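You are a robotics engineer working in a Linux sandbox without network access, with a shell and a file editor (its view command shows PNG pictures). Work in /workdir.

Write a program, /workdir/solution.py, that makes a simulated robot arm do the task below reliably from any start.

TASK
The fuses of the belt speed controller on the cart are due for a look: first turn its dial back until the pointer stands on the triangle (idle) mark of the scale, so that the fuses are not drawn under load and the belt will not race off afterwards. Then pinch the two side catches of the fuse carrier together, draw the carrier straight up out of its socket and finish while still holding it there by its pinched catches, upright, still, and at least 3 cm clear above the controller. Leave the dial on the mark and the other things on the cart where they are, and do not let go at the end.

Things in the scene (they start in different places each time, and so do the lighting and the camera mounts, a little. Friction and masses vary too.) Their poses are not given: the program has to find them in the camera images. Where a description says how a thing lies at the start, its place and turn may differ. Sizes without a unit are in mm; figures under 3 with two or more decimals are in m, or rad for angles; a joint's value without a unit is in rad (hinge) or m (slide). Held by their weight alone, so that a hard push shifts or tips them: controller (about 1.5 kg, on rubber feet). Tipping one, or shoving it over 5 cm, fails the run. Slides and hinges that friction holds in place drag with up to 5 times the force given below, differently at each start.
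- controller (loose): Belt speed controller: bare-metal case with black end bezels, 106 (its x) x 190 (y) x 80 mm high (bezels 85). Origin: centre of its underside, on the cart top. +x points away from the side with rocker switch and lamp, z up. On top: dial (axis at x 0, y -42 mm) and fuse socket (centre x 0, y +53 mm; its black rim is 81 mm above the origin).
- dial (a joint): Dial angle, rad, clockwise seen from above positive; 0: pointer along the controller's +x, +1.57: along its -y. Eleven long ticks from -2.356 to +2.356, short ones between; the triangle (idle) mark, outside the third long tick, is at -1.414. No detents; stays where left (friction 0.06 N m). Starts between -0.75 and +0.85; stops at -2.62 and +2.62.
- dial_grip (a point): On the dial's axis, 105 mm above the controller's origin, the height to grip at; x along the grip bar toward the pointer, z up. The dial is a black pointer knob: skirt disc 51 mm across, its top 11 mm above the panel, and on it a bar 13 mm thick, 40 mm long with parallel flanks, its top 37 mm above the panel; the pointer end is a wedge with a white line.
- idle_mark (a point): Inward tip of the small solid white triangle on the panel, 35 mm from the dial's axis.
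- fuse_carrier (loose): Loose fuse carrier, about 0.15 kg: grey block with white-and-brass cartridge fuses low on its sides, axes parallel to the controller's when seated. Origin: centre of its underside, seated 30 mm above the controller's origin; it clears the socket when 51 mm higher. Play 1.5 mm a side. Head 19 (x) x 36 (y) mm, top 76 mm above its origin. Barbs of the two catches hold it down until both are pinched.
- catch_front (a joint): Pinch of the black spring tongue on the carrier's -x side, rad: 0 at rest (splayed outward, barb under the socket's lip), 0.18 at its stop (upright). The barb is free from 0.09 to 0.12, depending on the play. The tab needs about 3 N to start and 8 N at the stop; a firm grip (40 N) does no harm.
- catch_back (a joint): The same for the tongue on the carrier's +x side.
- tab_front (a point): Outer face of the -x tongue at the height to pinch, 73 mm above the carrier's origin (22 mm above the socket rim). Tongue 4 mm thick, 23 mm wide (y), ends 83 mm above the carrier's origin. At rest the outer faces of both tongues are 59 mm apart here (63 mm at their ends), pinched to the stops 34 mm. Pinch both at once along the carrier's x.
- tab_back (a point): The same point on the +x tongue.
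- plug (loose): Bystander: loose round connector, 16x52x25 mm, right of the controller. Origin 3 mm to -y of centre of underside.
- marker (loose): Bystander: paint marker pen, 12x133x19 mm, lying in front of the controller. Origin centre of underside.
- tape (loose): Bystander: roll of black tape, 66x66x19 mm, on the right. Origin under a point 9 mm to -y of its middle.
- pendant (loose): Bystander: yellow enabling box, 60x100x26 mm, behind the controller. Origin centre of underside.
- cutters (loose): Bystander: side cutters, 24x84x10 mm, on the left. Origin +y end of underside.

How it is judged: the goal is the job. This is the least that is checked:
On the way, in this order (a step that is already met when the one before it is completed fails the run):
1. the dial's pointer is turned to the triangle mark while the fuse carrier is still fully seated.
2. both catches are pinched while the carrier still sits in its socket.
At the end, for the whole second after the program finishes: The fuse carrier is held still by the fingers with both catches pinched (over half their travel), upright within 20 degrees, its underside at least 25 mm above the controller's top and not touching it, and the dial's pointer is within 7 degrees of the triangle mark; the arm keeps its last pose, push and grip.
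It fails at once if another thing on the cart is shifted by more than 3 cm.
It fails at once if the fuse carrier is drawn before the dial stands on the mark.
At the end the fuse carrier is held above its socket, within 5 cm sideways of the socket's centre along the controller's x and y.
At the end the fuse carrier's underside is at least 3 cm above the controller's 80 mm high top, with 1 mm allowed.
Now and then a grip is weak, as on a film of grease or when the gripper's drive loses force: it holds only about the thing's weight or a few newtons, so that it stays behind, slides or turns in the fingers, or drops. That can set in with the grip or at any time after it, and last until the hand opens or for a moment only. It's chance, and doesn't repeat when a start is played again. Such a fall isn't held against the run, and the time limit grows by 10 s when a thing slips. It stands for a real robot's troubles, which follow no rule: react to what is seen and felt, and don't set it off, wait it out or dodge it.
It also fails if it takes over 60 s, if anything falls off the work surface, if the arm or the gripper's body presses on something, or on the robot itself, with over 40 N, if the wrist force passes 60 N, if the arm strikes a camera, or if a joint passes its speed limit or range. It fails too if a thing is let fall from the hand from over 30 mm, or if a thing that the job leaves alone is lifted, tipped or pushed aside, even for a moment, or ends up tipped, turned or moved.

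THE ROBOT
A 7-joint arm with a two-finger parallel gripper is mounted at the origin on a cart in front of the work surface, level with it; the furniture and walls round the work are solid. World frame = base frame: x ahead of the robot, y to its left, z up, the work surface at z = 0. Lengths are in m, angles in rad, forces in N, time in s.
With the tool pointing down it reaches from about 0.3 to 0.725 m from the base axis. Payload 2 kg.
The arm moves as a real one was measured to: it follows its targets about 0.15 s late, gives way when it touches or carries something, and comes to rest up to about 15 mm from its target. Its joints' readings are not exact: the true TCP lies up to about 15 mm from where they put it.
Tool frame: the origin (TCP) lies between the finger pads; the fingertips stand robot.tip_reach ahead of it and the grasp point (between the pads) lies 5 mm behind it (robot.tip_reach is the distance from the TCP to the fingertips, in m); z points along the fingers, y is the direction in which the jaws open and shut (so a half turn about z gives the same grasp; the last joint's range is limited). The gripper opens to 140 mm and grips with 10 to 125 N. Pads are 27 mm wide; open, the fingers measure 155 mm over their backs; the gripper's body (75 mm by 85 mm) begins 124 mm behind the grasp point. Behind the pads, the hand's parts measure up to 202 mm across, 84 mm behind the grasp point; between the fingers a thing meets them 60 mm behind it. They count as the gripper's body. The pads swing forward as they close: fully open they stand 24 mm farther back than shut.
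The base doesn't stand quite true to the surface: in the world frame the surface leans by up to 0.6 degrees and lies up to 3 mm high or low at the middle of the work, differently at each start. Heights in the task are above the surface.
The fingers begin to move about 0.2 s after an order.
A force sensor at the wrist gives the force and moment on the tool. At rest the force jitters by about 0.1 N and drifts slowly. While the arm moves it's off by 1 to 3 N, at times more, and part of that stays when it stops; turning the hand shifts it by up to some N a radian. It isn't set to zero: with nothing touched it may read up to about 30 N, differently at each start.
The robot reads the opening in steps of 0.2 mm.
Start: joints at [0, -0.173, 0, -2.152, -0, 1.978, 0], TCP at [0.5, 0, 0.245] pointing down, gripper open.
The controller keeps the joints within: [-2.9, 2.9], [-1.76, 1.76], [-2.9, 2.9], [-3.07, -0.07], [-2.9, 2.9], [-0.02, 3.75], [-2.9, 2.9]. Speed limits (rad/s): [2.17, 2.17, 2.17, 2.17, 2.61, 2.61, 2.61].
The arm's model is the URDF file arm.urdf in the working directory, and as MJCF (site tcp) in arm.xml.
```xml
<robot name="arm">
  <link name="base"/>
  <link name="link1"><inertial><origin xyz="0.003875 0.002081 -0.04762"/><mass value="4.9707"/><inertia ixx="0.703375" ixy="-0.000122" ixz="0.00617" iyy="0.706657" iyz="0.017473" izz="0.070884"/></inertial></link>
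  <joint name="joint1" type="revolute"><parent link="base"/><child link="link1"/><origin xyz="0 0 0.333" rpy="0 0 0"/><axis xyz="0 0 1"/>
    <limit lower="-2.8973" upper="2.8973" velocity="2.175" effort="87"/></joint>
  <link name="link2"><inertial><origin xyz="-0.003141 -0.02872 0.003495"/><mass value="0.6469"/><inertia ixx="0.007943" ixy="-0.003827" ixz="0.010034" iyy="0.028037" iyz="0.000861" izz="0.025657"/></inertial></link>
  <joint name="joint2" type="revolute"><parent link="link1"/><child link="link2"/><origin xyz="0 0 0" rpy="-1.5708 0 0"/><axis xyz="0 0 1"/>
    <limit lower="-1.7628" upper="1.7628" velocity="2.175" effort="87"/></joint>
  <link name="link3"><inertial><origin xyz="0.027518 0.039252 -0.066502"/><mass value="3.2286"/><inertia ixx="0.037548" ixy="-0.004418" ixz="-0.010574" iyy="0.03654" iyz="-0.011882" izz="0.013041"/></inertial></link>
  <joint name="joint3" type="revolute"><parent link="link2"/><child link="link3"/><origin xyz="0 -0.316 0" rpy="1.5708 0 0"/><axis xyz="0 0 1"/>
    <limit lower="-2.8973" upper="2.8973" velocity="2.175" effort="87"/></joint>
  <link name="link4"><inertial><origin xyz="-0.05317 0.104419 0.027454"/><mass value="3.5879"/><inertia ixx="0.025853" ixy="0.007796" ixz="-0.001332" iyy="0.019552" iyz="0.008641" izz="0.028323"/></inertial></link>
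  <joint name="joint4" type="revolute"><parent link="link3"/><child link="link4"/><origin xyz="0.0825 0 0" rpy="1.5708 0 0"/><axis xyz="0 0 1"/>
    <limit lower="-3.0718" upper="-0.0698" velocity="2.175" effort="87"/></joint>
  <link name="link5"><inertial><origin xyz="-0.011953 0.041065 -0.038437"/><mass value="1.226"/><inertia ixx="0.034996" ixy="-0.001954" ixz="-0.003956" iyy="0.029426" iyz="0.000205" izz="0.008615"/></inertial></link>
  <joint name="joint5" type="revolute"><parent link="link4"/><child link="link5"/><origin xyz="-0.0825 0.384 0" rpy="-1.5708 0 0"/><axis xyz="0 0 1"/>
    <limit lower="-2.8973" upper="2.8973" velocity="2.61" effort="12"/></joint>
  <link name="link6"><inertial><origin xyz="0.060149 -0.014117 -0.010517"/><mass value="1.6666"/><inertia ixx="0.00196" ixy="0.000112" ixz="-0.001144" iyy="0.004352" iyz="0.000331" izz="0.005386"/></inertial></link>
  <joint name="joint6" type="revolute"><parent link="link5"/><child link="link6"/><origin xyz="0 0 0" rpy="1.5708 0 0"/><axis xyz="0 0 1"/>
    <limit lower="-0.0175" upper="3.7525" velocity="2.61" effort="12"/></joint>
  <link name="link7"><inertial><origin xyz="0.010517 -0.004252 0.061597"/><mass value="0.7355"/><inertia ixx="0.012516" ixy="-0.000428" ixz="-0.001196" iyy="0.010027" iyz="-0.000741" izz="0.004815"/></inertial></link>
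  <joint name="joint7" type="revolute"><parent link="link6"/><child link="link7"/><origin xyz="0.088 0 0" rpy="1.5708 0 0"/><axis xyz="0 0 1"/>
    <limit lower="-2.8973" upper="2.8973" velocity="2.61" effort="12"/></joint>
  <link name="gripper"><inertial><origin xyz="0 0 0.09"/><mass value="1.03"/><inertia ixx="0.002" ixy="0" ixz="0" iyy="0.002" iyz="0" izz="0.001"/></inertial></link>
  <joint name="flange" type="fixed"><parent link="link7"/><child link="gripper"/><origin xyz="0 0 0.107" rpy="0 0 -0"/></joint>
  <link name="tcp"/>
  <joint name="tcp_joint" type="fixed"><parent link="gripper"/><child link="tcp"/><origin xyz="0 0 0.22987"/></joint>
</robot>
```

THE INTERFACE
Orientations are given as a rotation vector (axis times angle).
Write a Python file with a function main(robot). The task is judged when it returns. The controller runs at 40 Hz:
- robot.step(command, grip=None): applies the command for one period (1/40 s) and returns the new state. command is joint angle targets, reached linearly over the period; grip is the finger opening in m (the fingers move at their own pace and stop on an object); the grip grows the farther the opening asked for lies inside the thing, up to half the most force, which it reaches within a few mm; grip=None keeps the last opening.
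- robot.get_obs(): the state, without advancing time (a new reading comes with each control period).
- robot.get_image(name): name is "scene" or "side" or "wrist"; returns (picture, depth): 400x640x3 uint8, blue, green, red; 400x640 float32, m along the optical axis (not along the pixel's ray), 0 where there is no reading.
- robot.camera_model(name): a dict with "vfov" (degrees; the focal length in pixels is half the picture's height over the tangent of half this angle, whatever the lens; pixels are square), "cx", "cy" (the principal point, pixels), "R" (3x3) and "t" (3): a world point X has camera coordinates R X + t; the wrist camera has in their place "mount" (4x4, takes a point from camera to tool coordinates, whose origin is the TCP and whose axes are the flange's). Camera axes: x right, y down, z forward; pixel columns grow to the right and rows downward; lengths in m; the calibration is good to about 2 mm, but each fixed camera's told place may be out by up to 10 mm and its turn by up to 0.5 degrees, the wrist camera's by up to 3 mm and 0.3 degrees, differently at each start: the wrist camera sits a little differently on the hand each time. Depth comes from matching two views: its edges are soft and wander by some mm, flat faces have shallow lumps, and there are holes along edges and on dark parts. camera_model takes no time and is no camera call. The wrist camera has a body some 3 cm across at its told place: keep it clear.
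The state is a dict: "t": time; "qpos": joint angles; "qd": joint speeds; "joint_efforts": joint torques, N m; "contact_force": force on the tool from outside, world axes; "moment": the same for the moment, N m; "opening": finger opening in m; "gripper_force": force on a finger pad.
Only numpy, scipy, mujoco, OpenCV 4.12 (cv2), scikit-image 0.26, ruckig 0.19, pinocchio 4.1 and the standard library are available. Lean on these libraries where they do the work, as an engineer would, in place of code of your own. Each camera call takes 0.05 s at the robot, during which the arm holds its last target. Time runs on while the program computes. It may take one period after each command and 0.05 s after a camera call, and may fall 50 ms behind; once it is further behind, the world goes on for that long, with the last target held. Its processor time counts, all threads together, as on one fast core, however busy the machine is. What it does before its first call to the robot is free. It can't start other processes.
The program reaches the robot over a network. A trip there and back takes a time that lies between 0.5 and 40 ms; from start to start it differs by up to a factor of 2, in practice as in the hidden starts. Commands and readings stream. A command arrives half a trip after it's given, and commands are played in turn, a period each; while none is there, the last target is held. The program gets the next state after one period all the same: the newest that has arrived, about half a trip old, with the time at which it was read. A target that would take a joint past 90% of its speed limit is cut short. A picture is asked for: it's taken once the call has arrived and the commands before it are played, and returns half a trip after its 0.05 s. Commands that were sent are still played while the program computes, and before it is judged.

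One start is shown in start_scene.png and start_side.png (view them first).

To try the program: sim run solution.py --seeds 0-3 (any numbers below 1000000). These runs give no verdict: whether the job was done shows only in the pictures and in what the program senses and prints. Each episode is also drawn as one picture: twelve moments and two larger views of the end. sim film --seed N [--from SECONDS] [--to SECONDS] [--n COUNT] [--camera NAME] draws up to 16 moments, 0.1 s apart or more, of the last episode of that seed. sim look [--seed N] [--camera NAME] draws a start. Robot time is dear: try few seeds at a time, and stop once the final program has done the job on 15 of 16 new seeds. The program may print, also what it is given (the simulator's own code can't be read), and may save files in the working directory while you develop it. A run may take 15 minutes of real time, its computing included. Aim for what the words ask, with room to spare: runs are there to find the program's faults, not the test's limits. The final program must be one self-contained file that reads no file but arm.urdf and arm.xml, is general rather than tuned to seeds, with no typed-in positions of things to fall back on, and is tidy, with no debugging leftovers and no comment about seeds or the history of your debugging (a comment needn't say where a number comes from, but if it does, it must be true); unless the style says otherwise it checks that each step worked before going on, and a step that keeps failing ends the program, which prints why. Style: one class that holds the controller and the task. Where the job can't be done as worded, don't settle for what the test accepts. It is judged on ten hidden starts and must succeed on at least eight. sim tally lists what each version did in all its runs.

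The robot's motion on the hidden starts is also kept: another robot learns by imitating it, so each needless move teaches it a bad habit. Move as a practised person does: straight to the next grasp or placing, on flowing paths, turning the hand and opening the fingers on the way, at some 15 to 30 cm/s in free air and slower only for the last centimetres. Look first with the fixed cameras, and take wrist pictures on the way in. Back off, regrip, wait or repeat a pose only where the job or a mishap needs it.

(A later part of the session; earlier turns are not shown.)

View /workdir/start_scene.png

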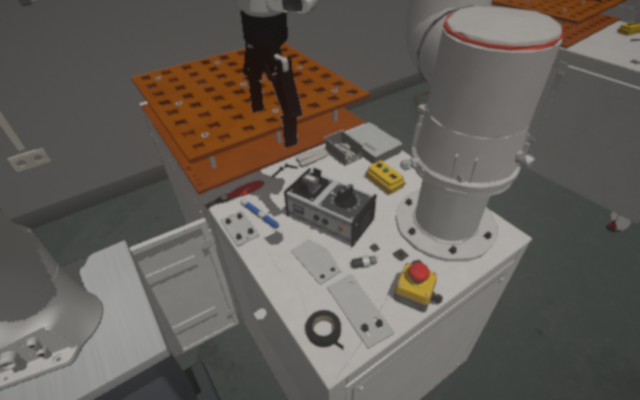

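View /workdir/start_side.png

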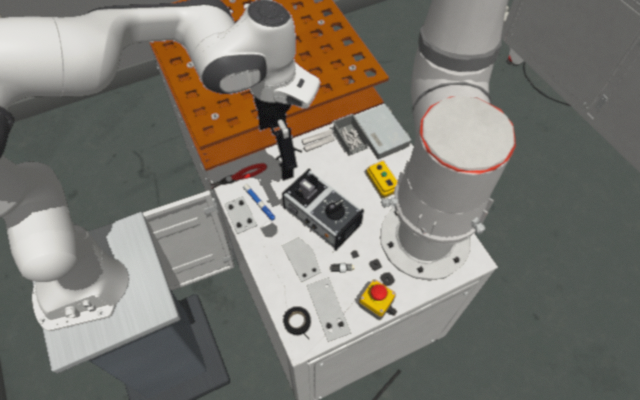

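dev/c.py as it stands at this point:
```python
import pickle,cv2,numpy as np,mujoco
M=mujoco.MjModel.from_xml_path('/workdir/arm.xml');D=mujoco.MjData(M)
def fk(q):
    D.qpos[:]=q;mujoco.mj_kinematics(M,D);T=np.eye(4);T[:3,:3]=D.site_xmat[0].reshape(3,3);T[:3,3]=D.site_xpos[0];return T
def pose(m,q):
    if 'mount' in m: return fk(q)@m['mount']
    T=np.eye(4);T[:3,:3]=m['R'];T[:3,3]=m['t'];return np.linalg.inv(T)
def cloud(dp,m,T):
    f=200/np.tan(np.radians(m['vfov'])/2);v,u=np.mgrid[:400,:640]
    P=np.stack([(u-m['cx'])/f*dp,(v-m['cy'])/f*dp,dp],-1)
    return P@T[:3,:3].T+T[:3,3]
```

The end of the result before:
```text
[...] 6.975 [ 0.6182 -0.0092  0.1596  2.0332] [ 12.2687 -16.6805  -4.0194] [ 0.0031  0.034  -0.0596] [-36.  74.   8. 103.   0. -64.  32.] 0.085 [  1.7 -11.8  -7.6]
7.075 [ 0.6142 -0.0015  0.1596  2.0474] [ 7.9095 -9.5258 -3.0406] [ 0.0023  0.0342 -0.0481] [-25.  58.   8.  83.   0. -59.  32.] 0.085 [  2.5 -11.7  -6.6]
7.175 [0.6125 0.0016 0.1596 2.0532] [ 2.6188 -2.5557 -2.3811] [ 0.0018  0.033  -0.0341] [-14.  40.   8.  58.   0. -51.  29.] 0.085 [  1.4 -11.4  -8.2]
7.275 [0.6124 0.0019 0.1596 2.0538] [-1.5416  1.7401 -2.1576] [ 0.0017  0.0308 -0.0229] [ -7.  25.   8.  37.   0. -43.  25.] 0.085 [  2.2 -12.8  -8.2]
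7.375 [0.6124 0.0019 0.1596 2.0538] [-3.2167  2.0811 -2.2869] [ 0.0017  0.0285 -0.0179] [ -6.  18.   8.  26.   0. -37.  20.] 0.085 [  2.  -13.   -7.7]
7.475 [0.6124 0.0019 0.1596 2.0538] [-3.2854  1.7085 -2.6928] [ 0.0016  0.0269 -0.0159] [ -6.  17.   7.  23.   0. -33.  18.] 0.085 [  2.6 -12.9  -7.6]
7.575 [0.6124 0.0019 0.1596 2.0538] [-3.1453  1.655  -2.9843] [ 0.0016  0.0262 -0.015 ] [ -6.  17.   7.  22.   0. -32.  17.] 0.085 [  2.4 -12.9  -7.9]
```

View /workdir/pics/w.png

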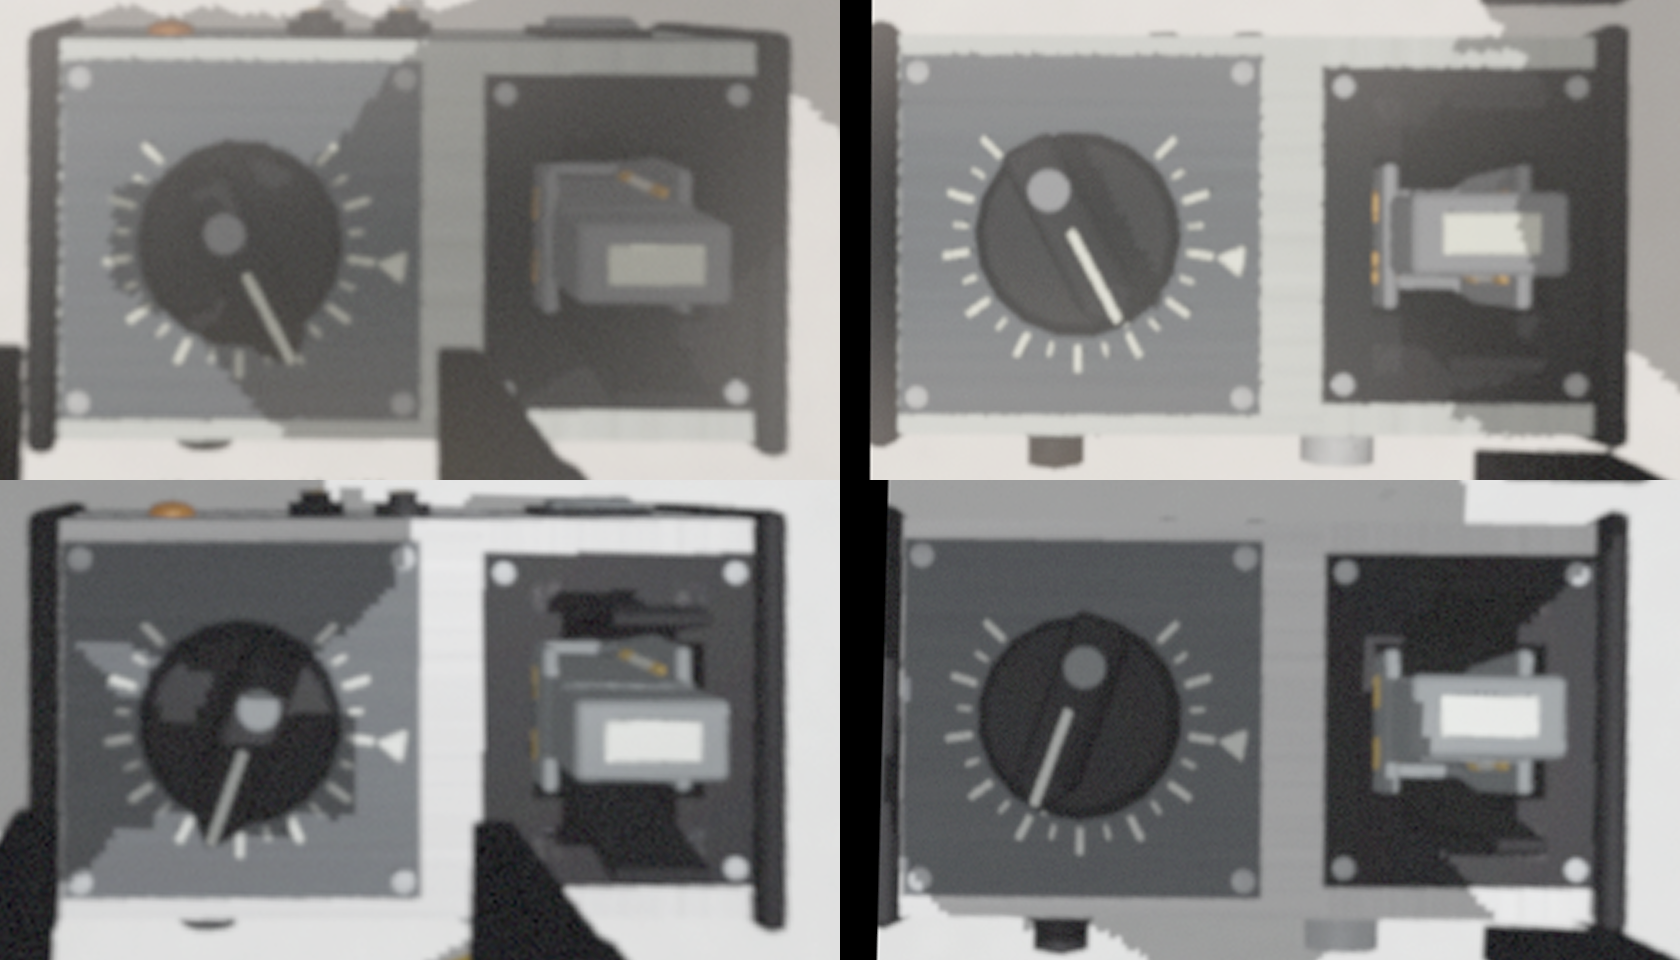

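```bash
cd /workdir; cat > dev/id.py <<'E'
from c import *
from scipy.optimize import least_squares
np.set_printoptions(precision=3,suppress=True,linewidth=200)
for i in range(2):
    log,pics=pickle.load(open(f'data/e{i}.pk','rb'))
    t=np.array([o['t'] for _,_,o in log]);Q=np.array([o['qpos'] for _,_,o in log]);V=np.array([o['qd'] for _,_,o in log]);C=np.array([q for _,q,_ in log]);E=np.array([o['joint_efforts'] for _,_,o in log])
    Js=[];G=[]
    for q in Q:
        D.qpos[:]=q;D.qvel[:]=0;mujoco.mj_forward(M,D);J=np.zeros((6,7));mujoco.mj_jac(M,D,J[:3],J[3:],D.xpos[-1],M.nbody-1);Js.append(J);G.append(D.qfrc_bias.copy())
    Js=np.array(Js);G=np.array(G)
    Kx=np.array([750,750,750,15,15,15]);Kq=np.diag([40,30,50,25,35,25,10]);Dx=np.array([37,37,37,2,2,2]);Dq=np.diag([4,6,5,5,3,2,1])
    for k in list(range(8,80,6))+list(range(84,140,6))+list(range(240,390,8)):
        J=Js[k];tau=(J.T*Kx@J+Kq)@(C[k-1]-Q[k])-(J.T*Dx@J+Dq)@V[k]
        if i==0:print(k,tau,E[k]-G[k],V[k])
E
python dev/id.py
cat > dev/v.py <<'E'
from c import *
r=[]
for i in range(4):
    d=pickle.load(open(f'data/g{i}.pk','rb'));im=d['wrist'][0][0]
    r.append(cv2.resize(np.hstack([im[215:315,130:230],im[215:315,430:530]]),None,fx=4,fy=4,interpolation=cv2.INTER_NEAREST))
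cv2.imwrite('pics/w.png',(255*(np.vstack([np.hstack(r[:2]),np.hstack(r[2:])])/255)**.5).astype(np.uint8))
E
python dev/v.py
```

View /workdir/pics/w.png

```text
8 [-1.698  2.36  -1.386  1.189 -0.405  0.811 -0.797] [-0.752  1.121 -0.743  0.595 -0.08   0.418 -0.376] [-0.     0.005 -0.001  0.001  0.003  0.002 -0.   ]
14 [-5.051  7.217 -4.117  3.995 -0.923  2.179 -1.572] [-3.236  4.275 -2.644  2.268 -0.467  1.299 -0.495] [-0.085  0.207 -0.018  0.161  0.     0.102 -0.42 ]
20 [-4.832  8.92  -3.657  5.03  -0.969  2.18  -1.864] [-2.418  5.278 -2.101  1.875 -0.416  1.277 -0.496] [-0.224  0.673 -0.036  0.596 -0.001  0.17  -0.906]
26 [-3.095  5.799 -2.043  5.142 -0.709  1.759 -1.63 ] [-1.034  2.572 -0.712  1.552 -0.244  1.038 -0.472] [-0.242  0.994 -0.012  0.965  0.002  0.038 -1.073]
32 [-1.426  0.56  -0.567  3.99  -0.345  0.338 -1.026] [-0.004 -1.33   0.3    1.577 -0.038 -0.005 -0.375] [-0.161  0.929 -0.     0.973  0.001 -0.    -0.886]
38 [-0.097 -3.824  0.631  2.91  -0.048 -0.833 -0.423] [ 0.412 -3.973  0.957  1.997 -0.005 -0.821 -0.353] [-0.061  0.537  0.002  0.62   0.001 -0.083 -0.48 ]
44 [-0.337 -2.714  0.492  2.293 -0.044 -0.702 -0.341] [-0.192 -2.71   0.667  2.078 -0.047 -0.688 -0.343] [-0.001  0.099  0.006  0.196 -0.001 -0.14  -0.131]
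50 [-0.271 -0.105  0.59   1.069 -0.056 -0.724 -0.376] [-0.112  0.133  0.736  0.952 -0.034 -0.67  -0.33 ] [-0.     0.002 -0.     0.057 -0.    -0.069 -0.033]
56 [-0.261 -0.216  0.602  1.432 -0.06  -0.651 -0.375] [-0.132 -0.01   0.778  1.464  0.029 -0.649 -0.294] [-0.    -0.    -0.001  0.     0.001 -0.015 -0.01 ]
62 [-0.272 -0.207  0.582  1.438 -0.06  -0.669 -0.377] [-0.134 -0.038  0.726  1.33  -0.011 -0.727 -0.425] [-0.001 -0.001  0.001 -0.001 -0.    -0.001 -0.002]
68 [-0.238 -0.231  0.621  1.441 -0.059 -0.665 -0.379] [-0.07  -0.1    0.796  1.4   -0.033 -0.704 -0.421] [-0.001  0.    -0.001 -0.     0.    -0.001 -0.002]
74 [-0.261 -0.206  0.603  1.425 -0.058 -0.676 -0.381] [-0.164 -0.043  0.762  1.389 -0.022 -0.663 -0.382] [ 0.    -0.    -0.001 -0.    -0.001  0.001  0.001]
84 [-0.277  0.503  0.591  0.86  -0.06  -0.684 -0.377] [-0.154  0.003  0.791  1.381 -0.011 -0.73  -0.388] [ 0.001  0.    -0.     0.    -0.    -0.    -0.   ]
90 [-0.28   5.675  0.601 -3.214 -0.059 -0.574 -0.377] [-0.182  3.174  0.727 -1.16  -0.071 -0.593 -0.433] [ 0.     0.023 -0.    -0.017 -0.     0.001 -0.001]
96 [-0.275  5.465  0.605 -2.842 -0.054  1.05  -0.375] [-0.144  3.247  0.638 -0.91  -0.066  0.978 -0.34 ] [-0.     0.112  0.    -0.109 -0.001  0.019 -0.001]
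102 [-0.27  -0.642  0.598  0.993 -0.054  1.193 -0.377] [-0.231 -0.789  0.725  1.291  0.084  1.164 -0.349] [-0.     0.134 -0.    -0.098 -0.001  0.187 -0.   ]
108 [-0.248 -2.165  0.618  1.737 -0.055  1.117 -0.38 ] [-0.291 -2.124  0.688  1.783 -0.113  1.112 -0.472] [-0.     0.015 -0.002 -0.    -0.001  0.036  0.   ]
114 [-0.274 -1.711  0.59   1.432 -0.061  1.023 -0.378] [-0.271 -1.438  0.63   1.315  0.011  0.977 -0.425] [ 0.    -0.    -0.    -0.001 -0.     0.005  0.   ]
120 [-0.239 -1.717  0.624  1.441 -0.055  1.034 -0.381] [-0.237 -1.549  0.582  1.447 -0.029  0.914 -0.344] [-0.001 -0.    -0.001 -0.001 -0.001 -0.001  0.   ]
126 [-0.306 -1.756  0.561  1.445 -0.064  1.034 -0.374] [-0.287 -1.502  0.566  1.389 -0.151  1.065 -0.371] [ 0.001  0.002  0.     0.     0.    -0.001 -0.   ]
132 [-0.283 -1.672  0.575  1.387 -0.058  1.01  -0.377] [-0.213 -1.515  0.669  1.378 -0.075  0.969 -0.351] [-0.    -0.     0.001  0.001 -0.001  0.001  0.   ]
138 [-0.295 -1.727  0.574  1.436 -0.061  1.025 -0.375] [-0.297 -1.423  0.689  1.365 -0.08   0.945 -0.383] [ 0.001  0.001 -0.    -0.001 -0.     0.001 -0.   ]
240 [ 0.092 -1.775  0.892  1.302 -0.044  1.006 -0.403] [-0.151 -1.513  0.638  1.301 -0.088  1.021 -0.375] [ 0.002  0.    -0.001 -0.001  0.    -0.001 -0.   ]
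248 [ 5.041 -2.986  4.216 -0.82   0.203  0.694 -0.55 ] [ 2.47  -2.447  2.135  0.005  0.123  0.765 -0.431] [ 0.006 -0.002  0.055 -0.006  0.001  0.    -0.019]
256 [ 7.304 -5.012  5.605 -1.135  0.346  0.942 -0.621] [ 3.035 -4.037  2.433  0.157  0.185  0.997 -0.406] [ 0.185 -0.166  0.041 -0.255 -0.001  0.035 -0.013]
264 [ 3.641 -3.485  2.72  -0.866  0.112  0.997 -0.57 ] [ 0.087 -2.667  0.215  0.232 -0.03   1.001 -0.454] [ 0.256 -0.284  0.003 -0.388  0.002  0.095 -0.019]
272 [-0.186 -1.906 -0.637  0.053 -0.15   1.142 -0.44 ] [-1.223 -1.461 -1.34   0.478 -0.226  1.043 -0.43 ] [ 0.118 -0.193  0.    -0.269  0.     0.094 -0.038]
280 [-0.204 -2.012 -0.786  0.42  -0.175  1.137 -0.377] [-0.255 -1.827 -0.847  0.4   -0.157  1.123 -0.336] [-0.001 -0.035 -0.007 -0.063 -0.001  0.049 -0.038]
288 [-0.118 -2.448 -0.705  0.394 -0.178  1.112 -0.386] [-0.161 -2.21  -0.671  0.331 -0.113  1.071 -0.406] [-0.001  0.    -0.    -0.003  0.     0.008 -0.004]
296 [-0.096 -2.451 -0.678  0.379 -0.175  1.116 -0.389] [-0.154 -2.23  -0.721  0.29  -0.105  1.039 -0.301] [-0.001  0.001 -0.001  0.    -0.001 -0.    -0.   ]
304 [-0.126 -2.419 -0.71   0.368 -0.18   1.107 -0.383] [-0.208 -2.271 -0.738  0.274 -0.175  1.15  -0.417] [ 0.    -0.001 -0.    -0.001  0.001  0.001 -0.001]
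312 [-0.122 -2.422 -0.708  0.354 -0.178  1.105 -0.386] [-0.176 -2.179 -0.742  0.318 -0.173  1.088 -0.303] [-0.    -0.    -0.     0.001 -0.     0.001  0.001]
320 [-0.137 -2.825 -0.718  0.663 -0.18   1.12  -0.384] [-0.191 -2.197 -0.71   0.4   -0.206  1.025 -0.405] [ 0.     0.    -0.     0.     0.    -0.001  0.   ]
328 [-0.134 -7.304 -0.721  4.572 -0.185  0.854 -0.38 ] [-0.116 -4.629 -0.719  2.583 -0.11   0.837 -0.426] [-0.001 -0.059  0.001  0.001  0.002 -0.001 -0.001]
336 [-0.148 -8.574 -0.719  6.295 -0.174 -0.591 -0.381] [ 0.    -4.847 -0.552  3.111 -0.114 -0.608 -0.398] [ 0.    -0.171 -0.     0.136 -0.    -0.171  0.001]
344 [-0.134 -4.541 -0.714  4.005 -0.166 -0.654 -0.379] [ 0.022 -1.652 -0.612  1.485 -0.161 -0.6   -0.42 ] [-0.001 -0.167 -0.     0.241  0.    -0.377 -0.001]
352 [-0.146 -0.801 -0.731  1.107 -0.163 -0.704 -0.376] [-0.131  0.001 -0.676  0.349 -0.108 -0.71  -0.404] [-0.001 -0.038  0.     0.162  0.001 -0.214 -0.001]
360 [-0.154 -0.725 -0.739  1.386 -0.152 -0.571 -0.378] [-0.087 -0.414 -0.653  1.299 -0.029 -0.601 -0.314] [-0.     0.002  0.001 -0.001 -0.001 -0.026  0.001]
368 [-0.152 -0.675 -0.727  1.367 -0.155 -0.576 -0.378] [-0.115 -0.465 -0.727  1.391 -0.123 -0.641 -0.396] [ 0.001 -0.    -0.     0.    -0.    -0.002  0.   ]
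376 [-0.14  -0.681 -0.727  1.357 -0.161 -0.582 -0.379] [-0.062 -0.441 -0.643  1.438 -0.097 -0.636 -0.436] [-0.001  0.001  0.001  0.001  0.001 -0.     0.   ]
384 [-0.115 -0.677 -0.697  1.372 -0.15  -0.583 -0.383] [-0.044 -0.482 -0.564  1.395 -0.059 -0.631 -0.356] [-0.001 -0.    -0.001 -0.001 -0.001  0.001  0.001]
```

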